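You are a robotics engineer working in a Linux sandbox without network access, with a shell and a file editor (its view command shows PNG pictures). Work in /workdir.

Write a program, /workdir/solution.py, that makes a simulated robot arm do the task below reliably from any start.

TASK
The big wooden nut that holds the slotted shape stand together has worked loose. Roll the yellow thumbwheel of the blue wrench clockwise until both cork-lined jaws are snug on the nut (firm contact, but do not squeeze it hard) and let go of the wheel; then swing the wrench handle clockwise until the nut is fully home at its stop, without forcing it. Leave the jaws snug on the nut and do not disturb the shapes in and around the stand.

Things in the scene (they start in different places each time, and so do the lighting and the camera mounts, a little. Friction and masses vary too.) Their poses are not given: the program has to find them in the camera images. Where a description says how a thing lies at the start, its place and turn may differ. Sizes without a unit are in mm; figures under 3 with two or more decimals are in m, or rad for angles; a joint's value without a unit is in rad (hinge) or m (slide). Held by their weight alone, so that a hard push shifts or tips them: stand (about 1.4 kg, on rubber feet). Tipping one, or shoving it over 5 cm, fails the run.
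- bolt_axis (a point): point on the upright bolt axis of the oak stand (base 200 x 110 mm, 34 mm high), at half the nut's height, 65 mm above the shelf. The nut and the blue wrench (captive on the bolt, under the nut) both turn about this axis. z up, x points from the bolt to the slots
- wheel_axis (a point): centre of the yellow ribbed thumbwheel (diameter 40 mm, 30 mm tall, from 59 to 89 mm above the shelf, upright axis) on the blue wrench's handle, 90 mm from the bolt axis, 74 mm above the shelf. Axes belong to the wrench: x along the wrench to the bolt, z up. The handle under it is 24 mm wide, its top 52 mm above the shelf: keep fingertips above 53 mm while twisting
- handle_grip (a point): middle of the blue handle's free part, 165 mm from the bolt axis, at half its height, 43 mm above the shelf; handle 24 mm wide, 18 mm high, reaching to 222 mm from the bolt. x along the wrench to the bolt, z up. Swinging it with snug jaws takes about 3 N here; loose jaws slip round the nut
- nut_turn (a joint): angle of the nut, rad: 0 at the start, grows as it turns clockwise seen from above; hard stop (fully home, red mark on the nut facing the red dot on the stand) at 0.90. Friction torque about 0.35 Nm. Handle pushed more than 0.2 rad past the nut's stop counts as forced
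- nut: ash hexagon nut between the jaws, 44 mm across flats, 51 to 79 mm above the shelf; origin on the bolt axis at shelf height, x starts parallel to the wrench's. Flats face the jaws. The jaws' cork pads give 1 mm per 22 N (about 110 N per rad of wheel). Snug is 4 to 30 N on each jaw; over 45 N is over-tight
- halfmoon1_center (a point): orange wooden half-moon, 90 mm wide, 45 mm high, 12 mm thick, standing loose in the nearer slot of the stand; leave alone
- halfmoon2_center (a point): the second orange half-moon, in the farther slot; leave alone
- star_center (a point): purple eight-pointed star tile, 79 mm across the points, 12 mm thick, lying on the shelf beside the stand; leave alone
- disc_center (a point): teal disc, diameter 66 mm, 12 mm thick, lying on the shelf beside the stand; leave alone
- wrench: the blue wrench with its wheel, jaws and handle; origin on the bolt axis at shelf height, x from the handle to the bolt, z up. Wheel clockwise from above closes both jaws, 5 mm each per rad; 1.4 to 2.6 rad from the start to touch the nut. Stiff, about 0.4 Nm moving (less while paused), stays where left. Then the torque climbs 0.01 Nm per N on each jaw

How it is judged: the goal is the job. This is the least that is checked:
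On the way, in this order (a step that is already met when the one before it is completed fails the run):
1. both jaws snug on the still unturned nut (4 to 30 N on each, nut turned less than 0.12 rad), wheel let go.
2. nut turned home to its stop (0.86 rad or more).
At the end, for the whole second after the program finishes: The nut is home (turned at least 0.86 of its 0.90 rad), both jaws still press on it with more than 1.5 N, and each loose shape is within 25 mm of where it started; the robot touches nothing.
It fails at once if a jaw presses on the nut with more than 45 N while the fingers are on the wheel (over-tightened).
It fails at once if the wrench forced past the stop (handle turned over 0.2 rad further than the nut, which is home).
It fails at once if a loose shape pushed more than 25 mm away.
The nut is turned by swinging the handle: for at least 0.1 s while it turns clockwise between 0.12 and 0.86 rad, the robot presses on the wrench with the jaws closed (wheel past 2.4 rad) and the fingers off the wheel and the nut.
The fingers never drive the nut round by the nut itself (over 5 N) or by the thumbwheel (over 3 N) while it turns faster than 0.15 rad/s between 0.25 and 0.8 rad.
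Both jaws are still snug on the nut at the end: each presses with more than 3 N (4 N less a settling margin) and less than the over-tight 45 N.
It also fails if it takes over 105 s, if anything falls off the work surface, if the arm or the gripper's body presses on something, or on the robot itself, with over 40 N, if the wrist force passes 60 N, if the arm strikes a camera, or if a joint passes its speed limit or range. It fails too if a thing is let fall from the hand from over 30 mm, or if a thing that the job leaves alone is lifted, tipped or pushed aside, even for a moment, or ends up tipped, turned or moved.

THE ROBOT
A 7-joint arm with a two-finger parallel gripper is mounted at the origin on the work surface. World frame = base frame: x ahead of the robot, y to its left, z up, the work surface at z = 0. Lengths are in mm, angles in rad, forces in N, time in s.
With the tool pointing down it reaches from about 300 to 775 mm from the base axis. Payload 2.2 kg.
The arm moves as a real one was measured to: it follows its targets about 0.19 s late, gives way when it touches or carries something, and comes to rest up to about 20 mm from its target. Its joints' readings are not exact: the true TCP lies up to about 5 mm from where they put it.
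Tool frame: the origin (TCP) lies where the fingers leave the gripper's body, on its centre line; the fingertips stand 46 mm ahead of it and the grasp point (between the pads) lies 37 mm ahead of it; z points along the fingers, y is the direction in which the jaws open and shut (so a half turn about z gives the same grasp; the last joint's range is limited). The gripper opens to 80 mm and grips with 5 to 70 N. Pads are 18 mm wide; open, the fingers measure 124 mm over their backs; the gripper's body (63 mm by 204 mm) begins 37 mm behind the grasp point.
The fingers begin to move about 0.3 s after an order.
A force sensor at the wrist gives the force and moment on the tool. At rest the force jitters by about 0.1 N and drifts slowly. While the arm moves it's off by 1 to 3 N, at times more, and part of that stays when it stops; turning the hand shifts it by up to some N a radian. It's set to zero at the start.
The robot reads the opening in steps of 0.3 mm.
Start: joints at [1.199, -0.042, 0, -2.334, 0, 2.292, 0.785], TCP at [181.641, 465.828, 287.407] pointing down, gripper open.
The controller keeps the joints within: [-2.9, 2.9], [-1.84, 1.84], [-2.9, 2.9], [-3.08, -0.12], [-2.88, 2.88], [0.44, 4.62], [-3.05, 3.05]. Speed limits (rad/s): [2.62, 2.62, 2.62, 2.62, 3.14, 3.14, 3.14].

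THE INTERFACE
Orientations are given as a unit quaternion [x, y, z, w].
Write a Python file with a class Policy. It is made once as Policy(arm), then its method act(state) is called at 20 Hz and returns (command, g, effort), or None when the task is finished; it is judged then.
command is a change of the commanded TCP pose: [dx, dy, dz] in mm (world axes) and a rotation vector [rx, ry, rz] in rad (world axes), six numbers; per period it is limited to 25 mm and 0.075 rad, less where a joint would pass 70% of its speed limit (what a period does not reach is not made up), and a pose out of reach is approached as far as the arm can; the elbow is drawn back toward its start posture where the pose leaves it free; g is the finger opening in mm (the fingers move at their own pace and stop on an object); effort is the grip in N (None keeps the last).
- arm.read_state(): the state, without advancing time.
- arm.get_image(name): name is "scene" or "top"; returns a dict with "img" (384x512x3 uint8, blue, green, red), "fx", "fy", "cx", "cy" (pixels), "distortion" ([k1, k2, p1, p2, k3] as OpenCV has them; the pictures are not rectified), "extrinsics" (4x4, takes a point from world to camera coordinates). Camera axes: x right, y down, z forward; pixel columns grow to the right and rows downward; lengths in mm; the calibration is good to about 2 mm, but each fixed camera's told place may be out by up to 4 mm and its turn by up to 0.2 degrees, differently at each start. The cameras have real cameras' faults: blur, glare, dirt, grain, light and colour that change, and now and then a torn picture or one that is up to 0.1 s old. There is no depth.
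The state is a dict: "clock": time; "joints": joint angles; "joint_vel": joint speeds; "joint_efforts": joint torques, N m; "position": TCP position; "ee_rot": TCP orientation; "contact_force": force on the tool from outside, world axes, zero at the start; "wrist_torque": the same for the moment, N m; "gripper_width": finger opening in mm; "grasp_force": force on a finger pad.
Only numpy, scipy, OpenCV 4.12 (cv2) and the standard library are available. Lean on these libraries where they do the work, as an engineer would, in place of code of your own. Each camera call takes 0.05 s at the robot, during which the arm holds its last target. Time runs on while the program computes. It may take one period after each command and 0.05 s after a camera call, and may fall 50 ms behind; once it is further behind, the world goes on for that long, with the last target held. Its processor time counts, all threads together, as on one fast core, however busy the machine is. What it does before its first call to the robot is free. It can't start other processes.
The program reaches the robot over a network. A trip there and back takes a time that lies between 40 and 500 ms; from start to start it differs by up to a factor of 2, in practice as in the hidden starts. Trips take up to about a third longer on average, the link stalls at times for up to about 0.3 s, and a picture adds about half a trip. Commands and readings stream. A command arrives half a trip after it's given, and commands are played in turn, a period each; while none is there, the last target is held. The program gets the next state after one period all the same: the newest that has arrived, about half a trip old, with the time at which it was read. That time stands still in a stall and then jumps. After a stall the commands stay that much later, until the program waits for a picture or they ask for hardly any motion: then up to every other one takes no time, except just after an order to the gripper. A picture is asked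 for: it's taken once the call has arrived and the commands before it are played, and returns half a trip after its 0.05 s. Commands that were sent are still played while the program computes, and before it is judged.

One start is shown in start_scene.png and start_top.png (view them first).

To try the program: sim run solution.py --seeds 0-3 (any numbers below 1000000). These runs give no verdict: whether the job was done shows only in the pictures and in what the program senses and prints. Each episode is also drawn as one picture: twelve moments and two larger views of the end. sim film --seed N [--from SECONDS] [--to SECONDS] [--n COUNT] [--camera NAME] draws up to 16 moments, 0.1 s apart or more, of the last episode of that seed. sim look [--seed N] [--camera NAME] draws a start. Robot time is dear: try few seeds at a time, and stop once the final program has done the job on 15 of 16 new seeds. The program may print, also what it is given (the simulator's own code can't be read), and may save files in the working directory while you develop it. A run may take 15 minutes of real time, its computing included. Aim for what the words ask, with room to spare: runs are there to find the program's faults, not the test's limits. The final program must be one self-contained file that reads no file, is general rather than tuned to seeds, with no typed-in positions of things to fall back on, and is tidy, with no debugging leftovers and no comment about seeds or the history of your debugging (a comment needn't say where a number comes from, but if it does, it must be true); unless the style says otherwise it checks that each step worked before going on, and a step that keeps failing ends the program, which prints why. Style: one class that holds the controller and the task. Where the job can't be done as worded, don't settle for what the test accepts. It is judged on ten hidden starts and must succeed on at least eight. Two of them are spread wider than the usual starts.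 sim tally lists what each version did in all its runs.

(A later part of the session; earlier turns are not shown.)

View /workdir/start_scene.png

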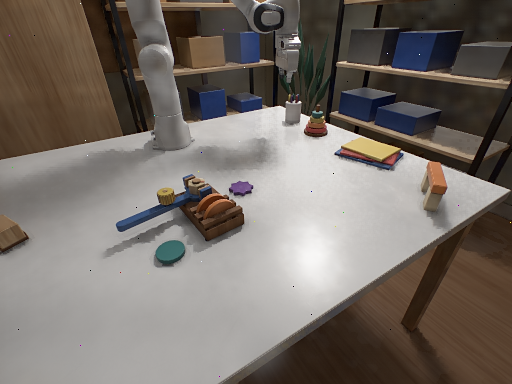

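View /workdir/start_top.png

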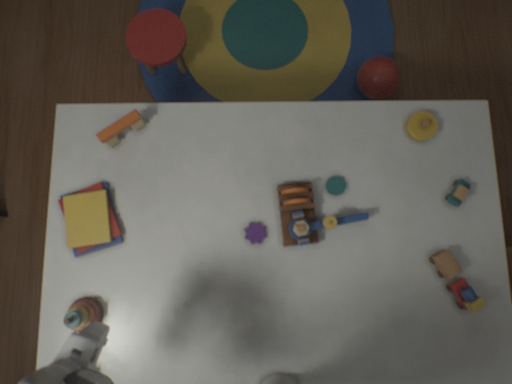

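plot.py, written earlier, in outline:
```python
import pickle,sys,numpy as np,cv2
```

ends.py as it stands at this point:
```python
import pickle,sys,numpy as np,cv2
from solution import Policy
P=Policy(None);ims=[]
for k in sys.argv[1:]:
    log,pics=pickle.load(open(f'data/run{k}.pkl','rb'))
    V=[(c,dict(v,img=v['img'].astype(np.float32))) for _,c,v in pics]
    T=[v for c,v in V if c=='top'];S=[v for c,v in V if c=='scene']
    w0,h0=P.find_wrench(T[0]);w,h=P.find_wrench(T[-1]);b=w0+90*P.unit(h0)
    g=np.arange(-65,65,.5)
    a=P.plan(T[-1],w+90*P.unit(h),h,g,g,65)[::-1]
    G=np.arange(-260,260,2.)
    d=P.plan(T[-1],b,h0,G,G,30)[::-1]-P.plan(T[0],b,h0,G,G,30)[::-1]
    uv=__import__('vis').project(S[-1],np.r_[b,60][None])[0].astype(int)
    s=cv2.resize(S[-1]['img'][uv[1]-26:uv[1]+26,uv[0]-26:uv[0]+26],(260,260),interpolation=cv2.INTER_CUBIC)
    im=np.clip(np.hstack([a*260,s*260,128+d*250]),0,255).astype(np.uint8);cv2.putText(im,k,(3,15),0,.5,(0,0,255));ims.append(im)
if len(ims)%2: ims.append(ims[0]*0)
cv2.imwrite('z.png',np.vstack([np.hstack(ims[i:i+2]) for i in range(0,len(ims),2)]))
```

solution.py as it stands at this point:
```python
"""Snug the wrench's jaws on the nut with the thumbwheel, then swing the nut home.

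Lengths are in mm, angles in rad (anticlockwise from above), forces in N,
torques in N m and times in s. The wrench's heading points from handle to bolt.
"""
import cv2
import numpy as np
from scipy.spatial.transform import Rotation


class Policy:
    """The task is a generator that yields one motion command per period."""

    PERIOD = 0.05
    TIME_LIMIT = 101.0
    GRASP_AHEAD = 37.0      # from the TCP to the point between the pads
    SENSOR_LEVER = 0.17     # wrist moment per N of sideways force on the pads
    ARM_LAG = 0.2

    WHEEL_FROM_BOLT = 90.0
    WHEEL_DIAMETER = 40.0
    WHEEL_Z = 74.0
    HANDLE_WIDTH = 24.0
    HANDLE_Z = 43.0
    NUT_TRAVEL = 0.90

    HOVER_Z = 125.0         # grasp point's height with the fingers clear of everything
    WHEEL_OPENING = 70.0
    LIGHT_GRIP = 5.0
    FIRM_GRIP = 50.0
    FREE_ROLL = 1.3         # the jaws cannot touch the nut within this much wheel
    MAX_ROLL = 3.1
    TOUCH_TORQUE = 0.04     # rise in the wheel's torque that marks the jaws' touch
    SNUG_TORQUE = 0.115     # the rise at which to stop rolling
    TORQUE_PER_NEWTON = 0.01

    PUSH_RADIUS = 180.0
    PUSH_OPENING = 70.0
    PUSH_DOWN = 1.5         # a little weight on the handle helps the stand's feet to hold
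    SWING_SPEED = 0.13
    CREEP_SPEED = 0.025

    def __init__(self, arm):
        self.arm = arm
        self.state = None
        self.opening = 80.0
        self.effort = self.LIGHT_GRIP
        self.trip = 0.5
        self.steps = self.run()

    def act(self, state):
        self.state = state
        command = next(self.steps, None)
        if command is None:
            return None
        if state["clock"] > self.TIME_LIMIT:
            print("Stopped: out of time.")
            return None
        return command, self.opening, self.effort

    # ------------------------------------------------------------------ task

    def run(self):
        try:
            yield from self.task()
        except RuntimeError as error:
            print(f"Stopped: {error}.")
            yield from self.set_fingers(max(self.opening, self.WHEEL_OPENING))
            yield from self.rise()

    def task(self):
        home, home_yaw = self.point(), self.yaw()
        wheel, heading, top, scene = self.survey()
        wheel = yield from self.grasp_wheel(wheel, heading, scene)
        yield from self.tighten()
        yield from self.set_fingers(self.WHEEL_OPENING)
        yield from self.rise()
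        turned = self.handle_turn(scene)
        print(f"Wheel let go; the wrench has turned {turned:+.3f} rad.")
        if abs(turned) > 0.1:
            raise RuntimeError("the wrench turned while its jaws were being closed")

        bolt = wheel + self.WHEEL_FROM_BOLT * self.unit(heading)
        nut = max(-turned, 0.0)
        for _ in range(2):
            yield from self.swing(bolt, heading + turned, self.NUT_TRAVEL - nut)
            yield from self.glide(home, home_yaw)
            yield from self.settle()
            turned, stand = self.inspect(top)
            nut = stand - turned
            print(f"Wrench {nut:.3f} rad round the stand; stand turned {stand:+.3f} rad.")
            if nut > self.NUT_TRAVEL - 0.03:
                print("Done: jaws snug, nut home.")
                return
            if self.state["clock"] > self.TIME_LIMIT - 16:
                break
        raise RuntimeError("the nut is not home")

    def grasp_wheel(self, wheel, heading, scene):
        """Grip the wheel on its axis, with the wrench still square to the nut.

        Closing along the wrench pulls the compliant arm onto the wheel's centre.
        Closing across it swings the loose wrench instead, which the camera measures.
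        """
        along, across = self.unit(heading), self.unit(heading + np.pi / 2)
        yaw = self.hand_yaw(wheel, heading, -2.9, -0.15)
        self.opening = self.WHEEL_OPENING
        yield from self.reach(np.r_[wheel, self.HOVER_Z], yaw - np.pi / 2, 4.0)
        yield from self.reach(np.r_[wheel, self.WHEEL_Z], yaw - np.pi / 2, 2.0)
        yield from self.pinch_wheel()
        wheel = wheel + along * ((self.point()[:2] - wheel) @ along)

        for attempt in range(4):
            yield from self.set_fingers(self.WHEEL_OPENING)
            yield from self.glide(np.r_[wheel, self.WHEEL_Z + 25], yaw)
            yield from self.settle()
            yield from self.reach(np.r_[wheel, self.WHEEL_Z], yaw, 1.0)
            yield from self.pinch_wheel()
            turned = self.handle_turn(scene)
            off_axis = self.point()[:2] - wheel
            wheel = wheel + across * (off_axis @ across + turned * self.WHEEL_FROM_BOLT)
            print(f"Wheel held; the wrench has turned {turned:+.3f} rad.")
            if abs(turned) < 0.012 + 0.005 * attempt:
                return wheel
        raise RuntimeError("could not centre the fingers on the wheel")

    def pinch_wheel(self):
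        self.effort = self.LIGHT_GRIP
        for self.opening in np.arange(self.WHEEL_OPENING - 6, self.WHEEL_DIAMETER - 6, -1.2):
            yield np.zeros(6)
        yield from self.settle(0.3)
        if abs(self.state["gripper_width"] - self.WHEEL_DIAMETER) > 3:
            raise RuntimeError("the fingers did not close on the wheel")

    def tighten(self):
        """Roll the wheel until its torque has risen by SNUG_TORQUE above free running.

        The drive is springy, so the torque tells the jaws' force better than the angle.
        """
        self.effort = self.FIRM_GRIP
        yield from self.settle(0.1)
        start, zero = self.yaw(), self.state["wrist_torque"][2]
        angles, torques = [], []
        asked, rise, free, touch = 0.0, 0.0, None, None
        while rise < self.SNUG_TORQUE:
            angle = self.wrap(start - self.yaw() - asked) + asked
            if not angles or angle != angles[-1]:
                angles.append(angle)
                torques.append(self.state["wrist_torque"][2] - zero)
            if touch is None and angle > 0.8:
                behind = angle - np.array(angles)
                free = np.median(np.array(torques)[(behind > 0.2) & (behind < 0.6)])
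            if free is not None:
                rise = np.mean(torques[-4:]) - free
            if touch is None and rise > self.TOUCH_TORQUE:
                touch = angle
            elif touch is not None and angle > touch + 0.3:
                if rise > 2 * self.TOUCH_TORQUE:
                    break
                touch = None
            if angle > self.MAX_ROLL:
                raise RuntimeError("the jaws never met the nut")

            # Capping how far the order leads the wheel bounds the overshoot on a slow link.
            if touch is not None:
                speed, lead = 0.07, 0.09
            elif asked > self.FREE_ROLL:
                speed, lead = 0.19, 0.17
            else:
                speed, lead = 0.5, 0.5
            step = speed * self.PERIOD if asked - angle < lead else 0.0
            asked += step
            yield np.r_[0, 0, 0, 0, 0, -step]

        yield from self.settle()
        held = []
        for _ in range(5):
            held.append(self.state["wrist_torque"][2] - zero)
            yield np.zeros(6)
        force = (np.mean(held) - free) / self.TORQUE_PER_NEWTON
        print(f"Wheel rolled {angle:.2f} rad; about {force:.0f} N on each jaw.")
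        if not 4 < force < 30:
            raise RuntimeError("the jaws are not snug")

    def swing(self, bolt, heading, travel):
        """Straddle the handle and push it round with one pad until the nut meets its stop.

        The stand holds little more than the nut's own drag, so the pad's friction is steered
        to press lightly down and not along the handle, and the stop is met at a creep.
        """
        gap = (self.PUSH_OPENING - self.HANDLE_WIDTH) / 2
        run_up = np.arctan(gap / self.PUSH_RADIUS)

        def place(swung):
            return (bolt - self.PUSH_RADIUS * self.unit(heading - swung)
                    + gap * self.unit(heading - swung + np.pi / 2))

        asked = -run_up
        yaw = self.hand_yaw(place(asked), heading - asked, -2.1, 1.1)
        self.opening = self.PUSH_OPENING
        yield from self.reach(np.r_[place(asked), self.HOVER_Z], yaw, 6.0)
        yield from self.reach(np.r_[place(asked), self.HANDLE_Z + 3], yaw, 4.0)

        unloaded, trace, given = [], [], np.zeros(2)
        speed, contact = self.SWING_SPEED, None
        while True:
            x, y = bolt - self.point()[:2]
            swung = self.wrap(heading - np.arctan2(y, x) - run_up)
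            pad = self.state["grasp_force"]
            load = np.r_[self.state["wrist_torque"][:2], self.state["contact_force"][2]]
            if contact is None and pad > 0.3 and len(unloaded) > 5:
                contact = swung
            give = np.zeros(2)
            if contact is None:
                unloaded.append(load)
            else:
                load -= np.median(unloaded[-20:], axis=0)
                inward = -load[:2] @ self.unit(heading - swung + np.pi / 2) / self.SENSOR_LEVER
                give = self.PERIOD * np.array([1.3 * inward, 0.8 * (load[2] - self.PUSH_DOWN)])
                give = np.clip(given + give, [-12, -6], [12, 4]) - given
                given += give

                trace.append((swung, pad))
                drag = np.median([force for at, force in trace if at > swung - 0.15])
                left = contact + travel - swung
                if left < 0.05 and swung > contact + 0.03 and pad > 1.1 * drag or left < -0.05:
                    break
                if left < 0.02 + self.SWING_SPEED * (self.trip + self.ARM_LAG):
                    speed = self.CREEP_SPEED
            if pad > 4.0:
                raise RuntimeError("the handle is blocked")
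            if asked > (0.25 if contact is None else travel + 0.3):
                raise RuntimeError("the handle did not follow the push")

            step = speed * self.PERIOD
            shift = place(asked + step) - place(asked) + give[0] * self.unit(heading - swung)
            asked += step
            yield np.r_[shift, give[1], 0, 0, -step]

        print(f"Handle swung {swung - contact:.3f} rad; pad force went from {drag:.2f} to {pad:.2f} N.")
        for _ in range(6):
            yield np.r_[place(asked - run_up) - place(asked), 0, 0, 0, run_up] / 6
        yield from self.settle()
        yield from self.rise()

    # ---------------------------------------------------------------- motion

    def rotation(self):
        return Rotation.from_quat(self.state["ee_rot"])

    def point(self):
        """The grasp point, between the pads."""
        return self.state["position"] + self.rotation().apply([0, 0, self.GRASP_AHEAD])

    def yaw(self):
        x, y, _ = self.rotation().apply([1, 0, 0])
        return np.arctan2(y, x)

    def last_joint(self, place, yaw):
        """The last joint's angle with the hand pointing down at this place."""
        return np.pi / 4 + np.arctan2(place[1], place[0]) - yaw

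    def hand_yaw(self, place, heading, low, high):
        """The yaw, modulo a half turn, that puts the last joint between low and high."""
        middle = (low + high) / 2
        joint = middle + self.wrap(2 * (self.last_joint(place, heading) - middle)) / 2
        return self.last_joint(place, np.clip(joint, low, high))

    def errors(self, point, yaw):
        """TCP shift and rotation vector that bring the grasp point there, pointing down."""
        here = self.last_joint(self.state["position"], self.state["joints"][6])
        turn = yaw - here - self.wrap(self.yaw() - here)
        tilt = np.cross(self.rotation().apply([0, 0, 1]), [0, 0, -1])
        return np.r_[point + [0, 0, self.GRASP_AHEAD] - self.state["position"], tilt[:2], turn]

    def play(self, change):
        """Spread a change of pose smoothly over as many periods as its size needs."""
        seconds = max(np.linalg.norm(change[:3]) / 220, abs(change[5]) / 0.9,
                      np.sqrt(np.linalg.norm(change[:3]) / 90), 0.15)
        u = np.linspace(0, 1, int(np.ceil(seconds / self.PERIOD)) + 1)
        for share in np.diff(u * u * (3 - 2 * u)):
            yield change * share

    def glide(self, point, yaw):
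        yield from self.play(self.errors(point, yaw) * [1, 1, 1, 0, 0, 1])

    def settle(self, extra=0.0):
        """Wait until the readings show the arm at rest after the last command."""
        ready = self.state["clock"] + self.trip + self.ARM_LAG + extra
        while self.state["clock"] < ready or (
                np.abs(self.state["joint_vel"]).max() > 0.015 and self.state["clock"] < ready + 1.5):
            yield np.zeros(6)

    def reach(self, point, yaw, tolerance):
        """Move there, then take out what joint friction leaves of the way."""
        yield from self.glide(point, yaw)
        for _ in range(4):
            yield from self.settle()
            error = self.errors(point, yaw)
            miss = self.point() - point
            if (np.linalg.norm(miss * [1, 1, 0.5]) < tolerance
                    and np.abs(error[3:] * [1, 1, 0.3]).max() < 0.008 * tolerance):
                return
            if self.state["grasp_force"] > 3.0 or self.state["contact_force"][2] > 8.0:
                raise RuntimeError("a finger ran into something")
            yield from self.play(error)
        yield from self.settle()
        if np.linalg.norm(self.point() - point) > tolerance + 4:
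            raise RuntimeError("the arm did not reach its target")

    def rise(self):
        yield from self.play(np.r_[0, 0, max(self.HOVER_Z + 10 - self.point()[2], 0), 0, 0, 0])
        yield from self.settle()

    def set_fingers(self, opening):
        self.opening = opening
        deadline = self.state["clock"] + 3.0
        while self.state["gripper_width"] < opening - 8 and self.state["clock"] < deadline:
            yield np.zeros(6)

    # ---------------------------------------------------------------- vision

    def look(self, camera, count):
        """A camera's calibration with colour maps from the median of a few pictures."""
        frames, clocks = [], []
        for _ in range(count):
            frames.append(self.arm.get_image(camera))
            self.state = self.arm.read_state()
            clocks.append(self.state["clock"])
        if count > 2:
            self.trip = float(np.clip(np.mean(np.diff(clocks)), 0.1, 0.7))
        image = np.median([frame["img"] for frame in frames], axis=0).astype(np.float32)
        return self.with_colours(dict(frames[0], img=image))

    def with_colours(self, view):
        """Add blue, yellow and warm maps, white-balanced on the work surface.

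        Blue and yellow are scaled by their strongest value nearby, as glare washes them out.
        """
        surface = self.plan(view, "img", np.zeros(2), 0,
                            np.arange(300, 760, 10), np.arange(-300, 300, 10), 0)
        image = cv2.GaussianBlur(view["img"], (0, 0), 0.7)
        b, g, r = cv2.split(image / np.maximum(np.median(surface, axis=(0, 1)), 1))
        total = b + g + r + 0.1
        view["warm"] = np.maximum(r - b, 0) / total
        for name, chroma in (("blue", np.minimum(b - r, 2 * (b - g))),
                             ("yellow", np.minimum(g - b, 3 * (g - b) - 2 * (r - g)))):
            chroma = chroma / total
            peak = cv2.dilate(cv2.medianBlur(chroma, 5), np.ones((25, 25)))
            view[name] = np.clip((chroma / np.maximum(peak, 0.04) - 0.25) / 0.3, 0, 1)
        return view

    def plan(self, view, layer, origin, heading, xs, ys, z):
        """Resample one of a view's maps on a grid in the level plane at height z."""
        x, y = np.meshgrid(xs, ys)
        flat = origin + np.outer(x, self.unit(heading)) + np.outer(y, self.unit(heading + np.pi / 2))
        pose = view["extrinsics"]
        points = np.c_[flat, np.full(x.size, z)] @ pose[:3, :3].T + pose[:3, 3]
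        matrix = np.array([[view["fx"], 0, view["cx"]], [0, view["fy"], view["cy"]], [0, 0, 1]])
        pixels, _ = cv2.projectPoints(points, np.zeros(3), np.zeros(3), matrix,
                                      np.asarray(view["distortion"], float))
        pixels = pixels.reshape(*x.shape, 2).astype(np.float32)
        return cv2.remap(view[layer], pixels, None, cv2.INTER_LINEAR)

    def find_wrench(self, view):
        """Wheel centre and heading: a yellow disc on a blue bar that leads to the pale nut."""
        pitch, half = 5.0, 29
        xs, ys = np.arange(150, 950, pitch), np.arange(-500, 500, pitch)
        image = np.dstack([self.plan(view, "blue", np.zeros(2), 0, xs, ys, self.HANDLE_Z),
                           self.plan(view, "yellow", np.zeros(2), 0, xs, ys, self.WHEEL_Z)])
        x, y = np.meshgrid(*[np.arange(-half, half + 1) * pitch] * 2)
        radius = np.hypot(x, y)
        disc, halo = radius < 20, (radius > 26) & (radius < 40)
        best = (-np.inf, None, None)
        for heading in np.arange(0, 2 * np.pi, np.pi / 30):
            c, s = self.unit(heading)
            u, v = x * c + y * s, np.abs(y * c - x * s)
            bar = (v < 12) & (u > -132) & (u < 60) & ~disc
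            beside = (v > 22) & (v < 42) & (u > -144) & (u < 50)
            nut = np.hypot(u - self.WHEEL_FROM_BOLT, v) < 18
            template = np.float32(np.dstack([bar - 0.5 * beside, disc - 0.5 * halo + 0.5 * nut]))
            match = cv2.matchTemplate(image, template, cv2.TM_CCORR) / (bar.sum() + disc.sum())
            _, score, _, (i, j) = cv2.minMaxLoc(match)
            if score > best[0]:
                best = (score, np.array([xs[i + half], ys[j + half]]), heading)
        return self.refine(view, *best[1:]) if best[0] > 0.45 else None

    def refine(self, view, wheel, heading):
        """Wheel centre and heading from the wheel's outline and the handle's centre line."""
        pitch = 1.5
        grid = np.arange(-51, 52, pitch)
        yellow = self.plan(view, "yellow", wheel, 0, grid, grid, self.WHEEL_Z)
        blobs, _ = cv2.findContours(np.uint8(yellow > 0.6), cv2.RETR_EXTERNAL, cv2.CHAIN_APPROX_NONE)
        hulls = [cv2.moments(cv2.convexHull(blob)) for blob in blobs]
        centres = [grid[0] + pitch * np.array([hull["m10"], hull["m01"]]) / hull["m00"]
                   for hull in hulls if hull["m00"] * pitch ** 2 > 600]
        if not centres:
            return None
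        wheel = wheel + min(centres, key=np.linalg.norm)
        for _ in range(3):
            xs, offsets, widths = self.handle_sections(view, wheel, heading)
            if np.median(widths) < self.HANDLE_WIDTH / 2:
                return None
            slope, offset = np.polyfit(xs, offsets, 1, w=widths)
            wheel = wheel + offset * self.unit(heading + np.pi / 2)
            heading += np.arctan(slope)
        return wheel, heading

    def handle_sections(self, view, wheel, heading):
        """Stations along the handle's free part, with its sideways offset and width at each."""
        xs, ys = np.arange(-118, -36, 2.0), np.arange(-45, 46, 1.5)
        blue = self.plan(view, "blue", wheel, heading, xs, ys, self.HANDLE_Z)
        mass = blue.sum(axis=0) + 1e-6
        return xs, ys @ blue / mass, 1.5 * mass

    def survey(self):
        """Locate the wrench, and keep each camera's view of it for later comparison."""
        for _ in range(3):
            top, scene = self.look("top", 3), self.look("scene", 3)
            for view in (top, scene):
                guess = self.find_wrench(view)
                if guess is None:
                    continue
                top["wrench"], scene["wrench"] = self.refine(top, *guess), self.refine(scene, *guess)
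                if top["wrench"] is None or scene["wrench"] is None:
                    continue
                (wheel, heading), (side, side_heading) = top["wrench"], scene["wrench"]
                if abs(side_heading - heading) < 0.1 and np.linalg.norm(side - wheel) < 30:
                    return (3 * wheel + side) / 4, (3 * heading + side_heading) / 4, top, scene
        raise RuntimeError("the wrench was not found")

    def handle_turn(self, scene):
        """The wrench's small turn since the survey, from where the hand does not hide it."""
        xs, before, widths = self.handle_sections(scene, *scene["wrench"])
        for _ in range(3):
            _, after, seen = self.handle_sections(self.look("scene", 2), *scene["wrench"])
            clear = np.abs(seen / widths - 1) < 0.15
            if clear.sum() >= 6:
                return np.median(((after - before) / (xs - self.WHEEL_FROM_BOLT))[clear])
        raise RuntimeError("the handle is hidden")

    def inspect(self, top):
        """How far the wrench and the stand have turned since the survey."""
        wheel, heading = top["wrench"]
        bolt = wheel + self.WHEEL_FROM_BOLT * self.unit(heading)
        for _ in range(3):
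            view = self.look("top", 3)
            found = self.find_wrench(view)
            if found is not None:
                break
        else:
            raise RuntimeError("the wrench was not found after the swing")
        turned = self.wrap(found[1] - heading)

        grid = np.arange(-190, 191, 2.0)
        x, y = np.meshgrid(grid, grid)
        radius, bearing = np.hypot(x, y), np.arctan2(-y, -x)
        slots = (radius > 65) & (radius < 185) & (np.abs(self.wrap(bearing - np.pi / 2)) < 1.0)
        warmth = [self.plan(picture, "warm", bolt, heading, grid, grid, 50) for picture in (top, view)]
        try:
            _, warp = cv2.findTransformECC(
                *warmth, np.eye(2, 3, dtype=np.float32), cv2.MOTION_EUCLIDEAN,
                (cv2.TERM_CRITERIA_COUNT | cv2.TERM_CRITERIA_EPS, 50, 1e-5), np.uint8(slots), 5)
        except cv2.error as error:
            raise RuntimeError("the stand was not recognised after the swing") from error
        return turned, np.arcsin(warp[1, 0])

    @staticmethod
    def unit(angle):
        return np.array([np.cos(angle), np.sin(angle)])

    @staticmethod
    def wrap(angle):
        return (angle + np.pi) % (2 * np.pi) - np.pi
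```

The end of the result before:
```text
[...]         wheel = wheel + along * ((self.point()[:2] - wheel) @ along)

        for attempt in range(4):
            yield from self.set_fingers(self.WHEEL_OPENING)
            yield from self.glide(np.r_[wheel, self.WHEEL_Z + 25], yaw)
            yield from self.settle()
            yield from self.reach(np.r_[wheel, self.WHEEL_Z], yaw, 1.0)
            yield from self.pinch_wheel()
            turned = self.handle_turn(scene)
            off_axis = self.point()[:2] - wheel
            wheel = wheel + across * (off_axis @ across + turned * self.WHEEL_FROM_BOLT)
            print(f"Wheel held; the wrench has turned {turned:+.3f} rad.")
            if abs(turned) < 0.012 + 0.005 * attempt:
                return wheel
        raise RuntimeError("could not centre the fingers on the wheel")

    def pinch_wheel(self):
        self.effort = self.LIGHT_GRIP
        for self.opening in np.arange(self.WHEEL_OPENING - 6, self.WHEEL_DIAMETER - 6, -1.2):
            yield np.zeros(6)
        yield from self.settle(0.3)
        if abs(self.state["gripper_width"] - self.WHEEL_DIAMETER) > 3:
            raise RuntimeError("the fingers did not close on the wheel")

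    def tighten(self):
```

```bash
cd /workdir; python3 - <<'E'
import pickle,numpy as np
from plot import draw
from scipy.spatial.transform import Rotation as R
for k in (8,10):
    log,_=pickle.load(open(f'data/run{k}.pkl','rb'))
    q=np.array([l['joints'] for l in log]);print(q.min(0).round(2),q.max(0).round(2))
log,_=pickle.load(open('data/run8.pkl','rb'))
L=[l for l in log if l['tag'] in('swing','swing.settl') or l['tag'].startswith('tight')]
A=lambda k:np.array([l[k] for l in L])
M=np.array([R.from_quat(l['ee_rot']).inv().apply(l['wrist_torque']) for l in L])
draw([('F',A('contact_force')),('Mtool',M),('pad',np.clip(A('grasp_force'),.9,1.5)),('z',np.clip(A('point')[:,2],30,45))],np.arange(len(L))*.05,A('tag'),'z2.png')
E
sed -i "s/a=P.plan(T\[-1\],w+90/a=P.plan(T[-1],'img',w+90/; s/P.plan(T\[-1\],b,/P.plan(T[-1],'img',b,/; s/P.plan(T\[0\],b,/P.plan(T[0],'img',b,/; s/^    T=\[v for/    for _,v in V: v['img']\/=np.median(v['img'][170:290,150:350],axis=(0,1))*1.15\n    T=[v for/" ends.py; python3 ends.py 7 8 9 10
```

View /workdir/z2.png

View /workdir/z.png

```text
[-0.17 -0.16 -0.3  -2.59 -0.19  2.29 -1.21] [ 1.2   0.8   0.4  -1.63  0.17  2.8   1.53]
[-0.45 -0.22 -0.37 -2.65 -0.22  2.29 -0.98] [ 1.2   0.81  0.44 -1.6   0.22  2.76  2.32]
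```

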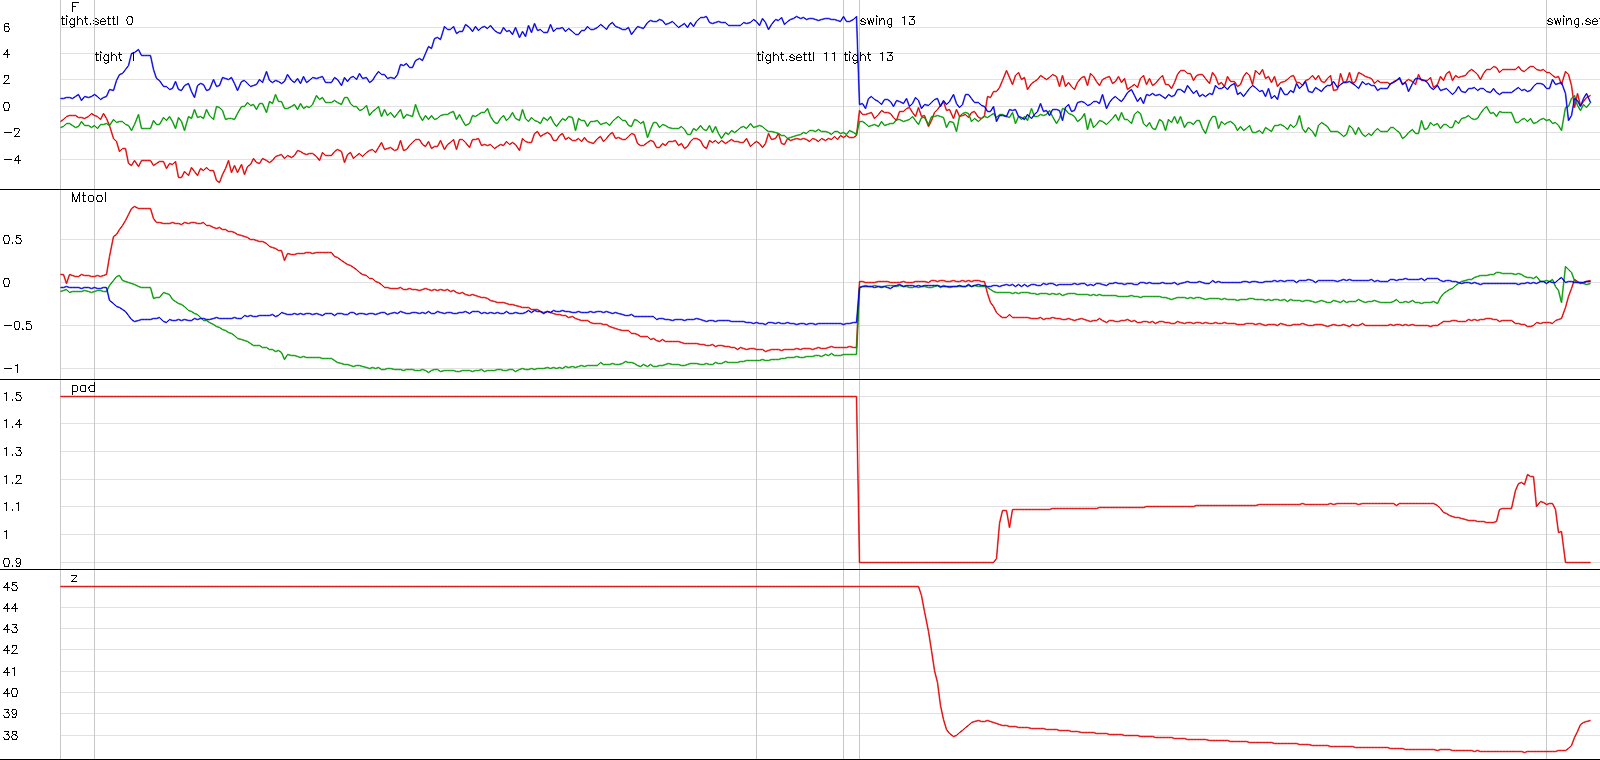

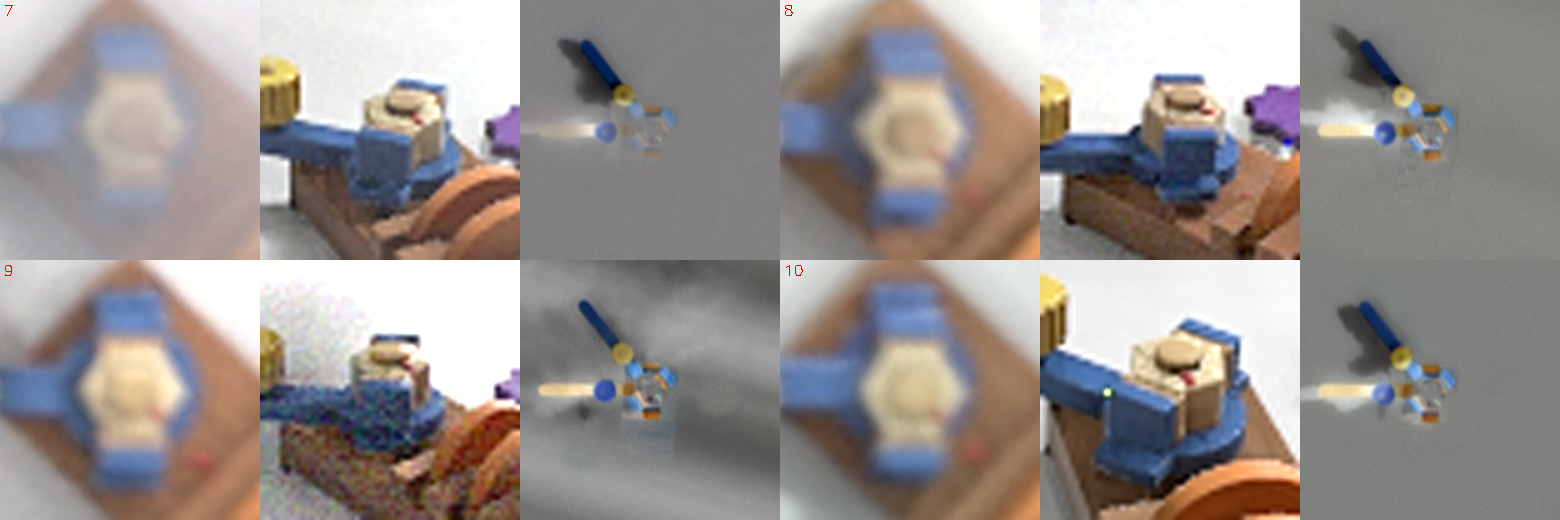

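```bash
cd /workdir; cat > m.py <<'E'
import numpy as np
from scipy.optimize import linprog
feet=np.array([[x,y] for x in(-.035,.135) for y in(-.042,.042)]);D=np.array([[np.cos(a),np.sin(a)] for a in np.linspace(0,2*np.pi,32,endpoint=False)])
def mu(phi,r,inw,dn,T=.40):
    u=np.array([np.sin(phi),np.cos(phi)]);t=np.array([-u[1],u[0]]);p=-r*u;F=T/r*t+inw*u
    W=13.7;c=(np.array([.05,0])*12.5-1.2*.07*u)/W
    N=np.linalg.pinv(np.vstack([np.ones(4),feet.T]))@np.r_[W+dn,W*c+dn*p+.043*F]
    if N.min()<0: return -1
    A=np.array([[*d,f[0]*d[1]-f[1]*d[0]] for f in feet for d in D]).T
    b=np.r_[F,p[0]*F[1]-p[1]*F[0]]
    U=np.hstack([np.kron(np.eye(4),np.ones(32)),-N[:,None]])
    return linprog(np.r_[np.zeros(128),1],U,np.zeros(4),np.hstack([A,np.zeros((3,1))]),b).fun
for r,inw,dn in[(.175,.5,-2.2),(.18,2.7,.5),(.18,0,-1),(.18,0,0),(.18,1,1.3),(.18,0,1.3),(.18,0,2.2),(.18,-1,1.5),(.18,-1.5,1.5),(.18,-1,2.2),(.205,0,1.3),(.205,-1,1.5),(.15,0,2.5),(.18,0,3)]:
    print(r,inw,dn,[round(mu(p,r,inw,dn),3) for p in(0,.3,.6,.9,1.05)])
E
python3 m.py
```

```text
0.175 0.5 -2.2 [0.523, 0.625, 0.731, 0.8, 0.816]
0.18 2.7 0.5 [0.489, 0.511, 0.517, 0.515, 0.511]
0.18 0 -1 [0.404, 0.428, 0.478, 0.525, 0.541]
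0.18 0 0 [0.353, 0.368, 0.392, 0.421, 0.432]
0.18 1 1.3 [0.333, 0.354, 0.37, 0.382, 0.384]
0.18 0 1.3 [0.308, 0.322, 0.337, 0.351, 0.357]
0.18 0 2.2 [0.284, 0.301, 0.316, 0.33, 0.335]
0.18 -1 1.5 [0.305, 0.32, 0.334, 0.347, 0.352]
0.18 -1.5 1.5 [0.312, 0.329, 0.344, 0.357, 0.363]
0.18 -1 2.2 [0.291, -1, 0.322, 0.338, 0.345]
0.205 0 1.3 [0.299, 0.314, 0.328, 0.34, 0.344]
0.205 -1 1.5 [0.299, 0.312, 0.328, 0.342, 0.348]
0.15 0 2.5 [0.291, 0.306, 0.322, 0.336, 0.342]
0.18 0 3 [-1, -1, -1, 0.322, 0.328]
```

```bash
cd /workdir; cat > a7.py <<'E'
import pickle,sys,numpy as np,cv2
from solution import Policy
P=Policy(None)
for k in (2,4,5,6,7,8,9,10):
    log,pics=pickle.load(open(f'data/run{k}.pkl','rb'))
    V=[(t,P.with_colours(dict(v,img=v['img'].astype(np.float32)))) for t,c,v in pics if c=='scene' ] if k>6 else [(t,P.with_colours(dict(v,img=v['img'].astype(np.float32)*150))) for t,c,v in pics if c=='scene' ]
    w,h=P.find_wrench(V[0][1]);b=w+90*P.unit(h);c=b+130*P.unit(h-np.pi/2)
    g=np.arange(-100,101,1.5);X,Y=np.meshgrid(g,g);m=np.uint8((X>-25)&(X<95)&(abs(Y)<95))
    W=[P.plan(v,'warm',c,h-np.pi/2,g,g,20) for _,v in V];o=[]
    for (t,_),x in zip(V[1:],W[1:]):
        _,A=cv2.findTransformECC(W[0],x,np.eye(2,3,dtype=np.float32),cv2.MOTION_EUCLIDEAN,(3,80,1e-6),m,5)
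        o.append(f'{t:.0f}s {A[1,0]:+.3f} {((A@[67,67,1]-67)*1.5).round(1)}')
    L=[l for l in log if l['tag'] in('swing','swing.settl')];p=np.array([l['grasp_force'] for l in L]);p=p[p>.9]
    print(k,o,'\n    ',p[-26::1].round(2))
E
python3 a7.py
```

```text
2 ['23s +0.000 [-0.   0.1]', '30s -0.000 [-0.   0.1]', '49s +0.000 [-0.   0.2]', '79s -0.001 [0. 0.]'] 
     [1.12 1.12 1.12 1.12 1.12 1.12 1.12 1.12 1.12 1.12 1.12 1.12 1.12 1.14
 1.17 1.23 1.26 1.12 1.2  1.2  1.24 1.29 1.2  1.08 1.12 1.06]
4 ['25s -0.002 [ 0.2 -0.3]', '43s -0.001 [ 0.1 -0.1]', '74s -0.000 [-0. -0.]'] 
     [1.06 1.06 1.07 1.07 1.07 1.08 1.08 1.08 1.12 1.12 1.12 1.13 1.15 1.14
 1.18 1.18 1.18 1.2  1.2  1.2  1.18 1.25 1.18 1.25 1.12 0.94]
5 ['24s -0.000 [ 0.1 -0.1]', '31s +0.000 [-0. -0.]', '45s +0.001 [-0.  -0.1]', '72s +0.001 [ 0. -0.]'] 
     [1.06 1.06 1.07 1.07 1.07 1.07 1.07 1.07 1.07 1.07 1.08 1.09 1.13 1.16
 1.21 1.24 1.26 1.2  1.25 1.3  1.34 1.29 1.31 1.38 1.32 1.  ]
6 ['24s +0.000 [-0.1 -0.1]', '32s +0.000 [-0.1 -0.1]', '47s +0.001 [-0.1 -0. ]', '76s -0.000 [ 0. -0.]'] 
     [1.06 1.06 1.06 1.06 1.06 1.06 1.06 1.06 1.06 1.09 1.13 1.11 1.16 1.16
 1.16 1.2  1.2  1.11 1.11 1.21 1.21 1.25 1.24 1.26 1.19 0.94]
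7 ['23s +0.009 [-0.3  0.8]', '36s +0.008 [-0.3  1.1]', '63s +0.001 [-0.1  0.1]'] 
     [1.07 1.08 1.08 1.08 1.08 1.08 1.08 1.08 1.08 1.08 1.11 1.11 1.12 1.12
 1.12 1.17 1.15 1.14 1.18 1.16 1.18 1.2  1.2  1.19 1.24 1.27]
8 ['22s +0.002 [-0.1 -0. ]', '29s +0.003 [ 0.6 -0.4]', '44s -0.000 [0.4 0.4]', '72s +0.000 [-0.4 -0.2]'] 
     [1.05 1.04 1.04 1.04 1.05 1.09 1.09 1.09 1.09 1.09 1.16 1.18 1.19 1.18
 1.22 1.21 1.21 1.1  1.12 1.12 1.11 1.11 1.11 1.09 1.   1.01]
9 ['24s -0.013 [-0.4  0.3]', '33s -0.010 [ 0.4 -0.5]', '51s +0.005 [-0.5  1.4]', '81s -0.001 [-0.2  0.7]'] 
     [1.04 1.04 1.04 1.04 1.04 1.04 1.04 1.08 1.13 1.15 1.18 1.2  1.23 1.25
 1.26 1.29 1.33 1.31 1.3  1.35 1.39 1.43 1.34 1.31 1.22 1.  ]
10 ['22s +0.000 [-0.1  0.1]', '30s +0.002 [-0.1  0.1]', '48s +0.002 [-0.1  0.1]', '77s -0.001 [0.1 0. ]'] 
     [1.07 1.07 1.07 1.07 1.07 1.07 1.07 1.07 1.07 1.07 1.11 1.16 1.19 1.22
 1.24 1.26 1.3  1.32 1.34 1.39 1.43 1.47 1.35 1.4  1.17 1.01]
```

```bash
cd /workdir; python3 - <<'E'
s=open('solution.py').read()
s=s.replace("MAX_ROLL = 3.1","MAX_ROLL = 3.3")
s=s.replace("yaw = self.hand_yaw(wheel, heading, -2.9, -0.15)","yaw = self.hand_yaw(wheel, heading, -2.9, self.LAST_JOINT_LIMIT - self.MAX_ROLL)")
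s=s.replace("    ARM_LAG = 0.2\n","    ARM_LAG = 0.2\n    LAST_JOINT_LIMIT = 3.0\n")
s=s.replace("""        for self.opening in np.arange(self.WHEEL_OPENING - 6, self.WHEEL_DIAMETER - 6, -1.2):
""","""        for opening in np.arange(self.WHEEL_OPENING - 6, self.WHEEL_DIAMETER - 6, -1.2):
            self.opening = opening
""")
s=s.replace('''    def pinch_wheel(self):
''','''    def pinch_wheel(self):
        """Close slowly and lightly on the wheel."""
''')
s=s.replace('''                if left < 0.05 and swung > contact + 0.03 and pad > 1.1 * drag or left < -0.05:
''','''                stop_felt = left < 0.05 and swung > contact + 0.03 and pad > 1.1 * drag
                if stop_felt or left < -0.05:
''')
s=s.replace("self.set_fingers(max(self.opening, self.WHEEL_OPENING))","self.open_fingers()").replace("self.set_fingers(self.WHEEL_OPENING)","self.open_fingers()")
s=s.replace('''    def set_fingers(self, opening):
        self.opening = opening
''','''    def open_fingers(self):
        self.opening = self.OPENING
''').replace('["gripper_width"] < opening - 8','["gripper_width"] < self.OPENING - 8')
s=s.replace("    PUSH_OPENING = 70.0\n","").replace("        self.opening = self.PUSH_OPENING\n","").replace("PUSH_OPENING","OPENING").replace("WHEEL_OPENING","OPENING")
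s=s.replace("        self.opening = 80.0\n","        self.opening = self.OPENING\n").replace("""self.MAX_ROLL)
        self.opening = self.OPENING
""","""self.MAX_ROLL)
""")
s=s.replace("        self.trip = 0.5\n","        self.trip = 0.5     # the link's round trip, re-estimated from the pictures' timing\n")
open('solution.py','w').write(s)
E
sed -n 112,330p solution.py; sim run solution.py --seeds 100-107
```

```text
        for attempt in range(4):
            yield from self.open_fingers()
            yield from self.glide(np.r_[wheel, self.WHEEL_Z + 25], yaw)
            yield from self.settle()
            yield from self.reach(np.r_[wheel, self.WHEEL_Z], yaw, 1.0)
            yield from self.pinch_wheel()
            turned = self.handle_turn(scene)
            off_axis = self.point()[:2] - wheel
            wheel = wheel + across * (off_axis @ across + turned * self.WHEEL_FROM_BOLT)
            print(f"Wheel held; the wrench has turned {turned:+.3f} rad.")
            if abs(turned) < 0.012 + 0.005 * attempt:
                return wheel
        raise RuntimeError("could not centre the fingers on the wheel")

    def pinch_wheel(self):
        """Close slowly and lightly on the wheel."""
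        self.effort = self.LIGHT_GRIP
        for opening in np.arange(self.OPENING - 6, self.WHEEL_DIAMETER - 6, -1.2):
            self.opening = opening
            yield np.zeros(6)
        yield from self.settle(0.3)
        if abs(self.state["gripper_width"] - self.WHEEL_DIAMETER) > 3:
            raise RuntimeError("the fingers did not close on the wheel")

    def tighten(self):
        """Roll the wheel until its torque has risen by SNUG_TORQUE above free running.

        The drive is springy, so the torque tells the jaws' force better than the angle.
        """
        self.effort = self.FIRM_GRIP
        yield from self.settle(0.1)
        start, zero = self.yaw(), self.state["wrist_torque"][2]
        angles, torques = [], []
        asked, rise, free, touch = 0.0, 0.0, None, None
        while rise < self.SNUG_TORQUE:
            angle = self.wrap(start - self.yaw() - asked) + asked
            if not angles or angle != angles[-1]:
                angles.append(angle)
                torques.append(self.state["wrist_torque"][2] - zero)
            if touch is None and angle > 0.8:
                behind = angle - np.array(angles)
                free = np.median(np.array(torques)[(behind > 0.2) & (behind < 0.6)])
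            if free is not None:
                rise = np.mean(torques[-4:]) - free
            if touch is None and rise > self.TOUCH_TORQUE:
                touch = angle
            elif touch is not None and angle > touch + 0.3:
                if rise > 2 * self.TOUCH_TORQUE:
                    break
                touch = None
            if angle > self.MAX_ROLL:
                raise RuntimeError("the jaws never met the nut")

            # Capping how far the order leads the wheel bounds the overshoot on a slow link.
            if touch is not None:
                speed, lead = 0.07, 0.09
            elif asked > self.FREE_ROLL:
                speed, lead = 0.19, 0.17
            else:
                speed, lead = 0.5, 0.5
            step = speed * self.PERIOD if asked - angle < lead else 0.0
            asked += step
            yield np.r_[0, 0, 0, 0, 0, -step]

        yield from self.settle()
        held = []
        for _ in range(5):
            held.append(self.state["wrist_torque"][2] - zero)
            yield np.zeros(6)
        force = (np.mean(held) - free) / self.TORQUE_PER_NEWTON
        print(f"Wheel rolled {angle:.2f} rad; about {force:.0f} N on each jaw.")
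        if not 4 < force < 30:
            raise RuntimeError("the jaws are not snug")

    def swing(self, bolt, heading, travel):
        """Straddle the handle and push it round with one pad until the nut meets its stop.

        The stand holds little more than the nut's own drag, so the pad's friction is steered
        to press lightly down and not along the handle, and the stop is met at a creep.
        """
        gap = (self.OPENING - self.HANDLE_WIDTH) / 2
        run_up = np.arctan(gap / self.PUSH_RADIUS)

        def place(swung):
            return (bolt - self.PUSH_RADIUS * self.unit(heading - swung)
                    + gap * self.unit(heading - swung + np.pi / 2))

        asked = -run_up
        yaw = self.hand_yaw(place(asked), heading - asked, -2.1, 1.1)
        yield from self.reach(np.r_[place(asked), self.HOVER_Z], yaw, 6.0)
        yield from self.reach(np.r_[place(asked), self.HANDLE_Z + 3], yaw, 4.0)

        unloaded, trace, given = [], [], np.zeros(2)
        speed, contact = self.SWING_SPEED, None
        while True:
            x, y = bolt - self.point()[:2]
            swung = self.wrap(heading - np.arctan2(y, x) - run_up)
            pad = self.state["grasp_force"]
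            load = np.r_[self.state["wrist_torque"][:2], self.state["contact_force"][2]]
            if contact is None and pad > 0.3 and len(unloaded) > 5:
                contact = swung
            give = np.zeros(2)
            if contact is None:
                unloaded.append(load)
            else:
                load -= np.median(unloaded[-20:], axis=0)
                inward = -load[:2] @ self.unit(heading - swung + np.pi / 2) / self.SENSOR_LEVER
                give = self.PERIOD * np.array([1.3 * inward, 0.8 * (load[2] - self.PUSH_DOWN)])
                give = np.clip(given + give, [-12, -6], [12, 4]) - given
                given += give

                trace.append((swung, pad))
                drag = np.median([force for at, force in trace if at > swung - 0.15])
                left = contact + travel - swung
                stop_felt = left < 0.05 and swung > contact + 0.03 and pad > 1.1 * drag
                if stop_felt or left < -0.05:
                    break
                if left < 0.02 + self.SWING_SPEED * (self.trip + self.ARM_LAG):
                    speed = self.CREEP_SPEED
            if pad > 4.0:
                raise RuntimeError("the handle is blocked")
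            if asked > (0.25 if contact is None else travel + 0.3):
                raise RuntimeError("the handle did not follow the push")

            step = speed * self.PERIOD
            shift = place(asked + step) - place(asked) + give[0] * self.unit(heading - swung)
            asked += step
            yield np.r_[shift, give[1], 0, 0, -step]

        print(f"Handle swung {swung - contact:.3f} rad; pad force went from {drag:.2f} to {pad:.2f} N.")
        for _ in range(6):
            yield np.r_[place(asked - run_up) - place(asked), 0, 0, 0, run_up] / 6
        yield from self.settle()
        yield from self.rise()

    # ---------------------------------------------------------------- motion

    def rotation(self):
        return Rotation.from_quat(self.state["ee_rot"])

    def point(self):
        """The grasp point, between the pads."""
        return self.state["position"] + self.rotation().apply([0, 0, self.GRASP_AHEAD])

    def yaw(self):
        x, y, _ = self.rotation().apply([1, 0, 0])
        return np.arctan2(y, x)

    def last_joint(self, place, yaw):
        """The last joint's angle with the hand pointing down at this place."""
        return np.pi / 4 + np.arctan2(place[1], place[0]) - yaw

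    def hand_yaw(self, place, heading, low, high):
        """The yaw, modulo a half turn, that puts the last joint between low and high."""
        middle = (low + high) / 2
        joint = middle + self.wrap(2 * (self.last_joint(place, heading) - middle)) / 2
        return self.last_joint(place, np.clip(joint, low, high))

    def errors(self, point, yaw):
        """TCP shift and rotation vector that bring the grasp point there, pointing down."""
        here = self.last_joint(self.state["position"], self.state["joints"][6])
        turn = yaw - here - self.wrap(self.yaw() - here)
        tilt = np.cross(self.rotation().apply([0, 0, 1]), [0, 0, -1])
        return np.r_[point + [0, 0, self.GRASP_AHEAD] - self.state["position"], tilt[:2], turn]

    def play(self, change):
        """Spread a change of pose smoothly over as many periods as its size needs."""
        seconds = max(np.linalg.norm(change[:3]) / 220, abs(change[5]) / 0.9,
                      np.sqrt(np.linalg.norm(change[:3]) / 90), 0.15)
        u = np.linspace(0, 1, int(np.ceil(seconds / self.PERIOD)) + 1)
        for share in np.diff(u * u * (3 - 2 * u)):
            yield change * share

    def glide(self, point, yaw):
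        yield from self.play(self.errors(point, yaw) * [1, 1, 1, 0, 0, 1])

    def settle(self, extra=0.0):
        """Wait until the readings show the arm at rest after the last command."""
        ready = self.state["clock"] + self.trip + self.ARM_LAG + extra
        while self.state["clock"] < ready or (
                np.abs(self.state["joint_vel"]).max() > 0.015 and self.state["clock"] < ready + 1.5):
            yield np.zeros(6)

    def reach(self, point, yaw, tolerance):
        """Move there, then take out what joint friction leaves of the way."""
        yield from self.glide(point, yaw)
        for _ in range(4):
            yield from self.settle()
            error = self.errors(point, yaw)
            miss = self.point() - point
            if (np.linalg.norm(miss * [1, 1, 0.5]) < tolerance
                    and np.abs(error[3:] * [1, 1, 0.3]).max() < 0.008 * tolerance):
                return
            if self.state["grasp_force"] > 3.0 or self.state["contact_force"][2] > 8.0:
                raise RuntimeError("a finger ran into something")
            yield from self.play(error)
        yield from self.settle()
        if np.linalg.norm(self.point() - point) > tolerance + 4:
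            raise RuntimeError("the arm did not reach its target")

    def rise(self):
        yield from self.play(np.r_[0, 0, max(self.HOVER_Z + 10 - self.point()[2], 0), 0, 0, 0])
        yield from self.settle()

    def open_fingers(self):
        self.opening = self.OPENING
        deadline = self.state["clock"] + 3.0
        while self.state["gripper_width"] < self.OPENING - 8 and self.state["clock"] < deadline:
            yield np.zeros(6)

    # ---------------------------------------------------------------- vision

    def look(self, camera, count):
        """A camera's calibration with colour maps from the median of a few pictures."""
        frames, clocks = [], []
        for _ in range(count):
            frames.append(self.arm.get_image(camera))
            self.state = self.arm.read_state()
            clocks.append(self.state["clock"])
seed 100: ran (70.55 s, 0.45 s of it while the program computed)
  peaks (forces smoothed over 0.04 s; joint_speed as a share of its limit): {'wrist_N': 7.88, 'joint_speed': 0.44}
  printed:
    Wheel held; the wrench has turned -0.035 rad.
    Wheel held; the wrench has turned -0.006 rad.
    Wheel rolled 1.72 rad; about 15 N on each jaw.
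    Wheel let go; the wrench has turned -0.002 rad.
    Handle swung 0.922 rad; pad force went from 1.07 to 1.21 N.
    Wrench 0.920 rad round the stand; stand turned +0.004 rad.
    Done: jaws snug, nut home.
seed 101: ran (68.02 s, 0.38 s of it while the program computed)
  peaks (forces smoothed over 0.04 s; joint_speed as a share of its limit): {'wrist_N': 7.14, 'joint_speed': 0.44}
  printed:
    Wheel held; the wrench has turned -0.007 rad.
    Wheel rolled 2.17 rad; about 14 N on each jaw.
    Wheel let go; the wrench has turned -0.016 rad.
    Handle swung 0.935 rad; pad force went from 1.06 to 1.06 N.
    Wrench 0.912 rad round the stand; stand turned +0.000 rad.
    Done: jaws snug, nut home.
seed 102: ran (60.19 s, 0.36 s of it while the program computed)
  peaks (forces smoothed over 0.04 s; joint_speed as a share of its limit): {'wrist_N': 8.76, 'joint_speed': 0.46}
  printed:
    Wheel held; the wrench has turned -0.002 rad.
    Wheel rolled 1.77 rad; about 13 N on each jaw.
    Wheel let go; the wrench has turned -0.004 rad.
    Handle swung 0.925 rad; pad force went from 1.07 to 1.19 N.
    Wrench 0.908 rad round the stand; stand turned -0.001 rad.
    Done: jaws snug, nut home.
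seed 103: ran (75.74 s, 0.41 s of it while the program computed)
  peaks (forces smoothed over 0.04 s; joint_speed as a share of its limit): {'wrist_N': 8.98, 'joint_speed': 0.42}
  printed:
    Wheel held; the wrench has turned +0.014 rad.
    Wheel held; the wrench has turned +0.009 rad.
    Wheel rolled 2.67 rad; about 14 N on each jaw.
    Wheel let go; the wrench has turned +0.000 rad.
    Handle swung 0.916 rad; pad force went from 1.09 to 1.23 N.
    Wrench 0.887 rad round the stand; stand turned -0.004 rad.
    Done: jaws snug, nut home.
seed 104: ran (74.35 s, 0.37 s of it while the program computed)
  peaks (forces smoothed over 0.04 s; joint_speed as a share of its limit): {'wrist_N': 8.84, 'joint_speed': 0.46}
  printed:
    Wheel held; the wrench has turned -0.044 rad.
    Wheel held; the wrench has turned +0.002 rad.
    Wheel rolled 2.19 rad; about 13 N on each jaw.
    Wheel let go; the wrench has turned -0.004 rad.
    Handle swung 0.921 rad; pad force went from 1.08 to 1.20 N.
    Wrench 0.910 rad round the stand; stand turned -0.003 rad.
    Done: jaws snug, nut home.
seed 105: ran (65.6 s, 0.33 s of it while the program computed)
  peaks (forces smoothed over 0.04 s; joint_speed as a share of its limit): {'wrist_N': 7.06, 'joint_speed': 0.43}
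  printed:
    Wheel held; the wrench has turned -0.002 rad.
    Wheel rolled 1.95 rad; about 13 N on each jaw.
    Wheel let go; the wrench has turned -0.018 rad.
    Handle swung 0.923 rad; pad force went from 1.06 to 1.18 N.
    Wrench 0.932 rad round the stand; stand turned +0.002 rad.
    Done: jaws snug, nut home.
seed 106: ran (77.56 s, 0.48 s of it while the program computed)
  peaks (forces smoothed over 0.04 s; joint_speed as a share of its limit): {'wrist_N': 9.07, 'joint_speed': 0.43}
  printed:
    Wheel held; the wrench has turned -0.021 rad.
    Wheel held; the wrench has turned -0.009 rad.
    Wheel rolled 2.85 rad; about 13 N on each jaw.
    Wheel let go; the wrench has turned -0.001 rad.
    Handle swung 0.913 rad; pad force went from 1.08 to 1.20 N.
    Wrench 0.909 rad round the stand; stand turned -0.001 rad.
    Done: jaws snug, nut home.
seed 107: ran (76.11 s, 0.31 s of it while the program computed)
  peaks (forces smoothed over 0.04 s; joint_speed as a share of its limit): {'wrist_N': 8.98, 'joint_speed': 0.43}
  printed:
    Wheel held; the wrench has turned -0.022 rad.
    Wheel held; the wrench has turned -0.006 rad.
    Wheel rolled 2.52 rad; about 14 N on each jaw.
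    Wheel let go; the wrench has turned +0.000 rad.
    Handle swung 0.922 rad; pad force went from 1.08 to 1.20 N.
    Wrench 0.919 rad round the stand; stand turned -0.000 rad.
    Done: jaws snug, nut home.
seed 100 drawn, picture: /workdir/pics/film_19_100.png
seed 101 drawn, picture: /workdir/pics/film_19_101.png
seed 102 drawn, picture: /workdir/pics/film_19_102.png
seed 103 drawn, picture: /workdir/pics/film_19_103.png
seed 104 drawn, picture: /workdir/pics/film_19_104.png
seed 105 drawn, picture: /workdir/pics/film_19_105.png
seed 106 drawn, picture: /workdir/pics/film_19_106.png
seed 107 drawn, picture: /workdir/pics/film_19_107.png
8 run
```

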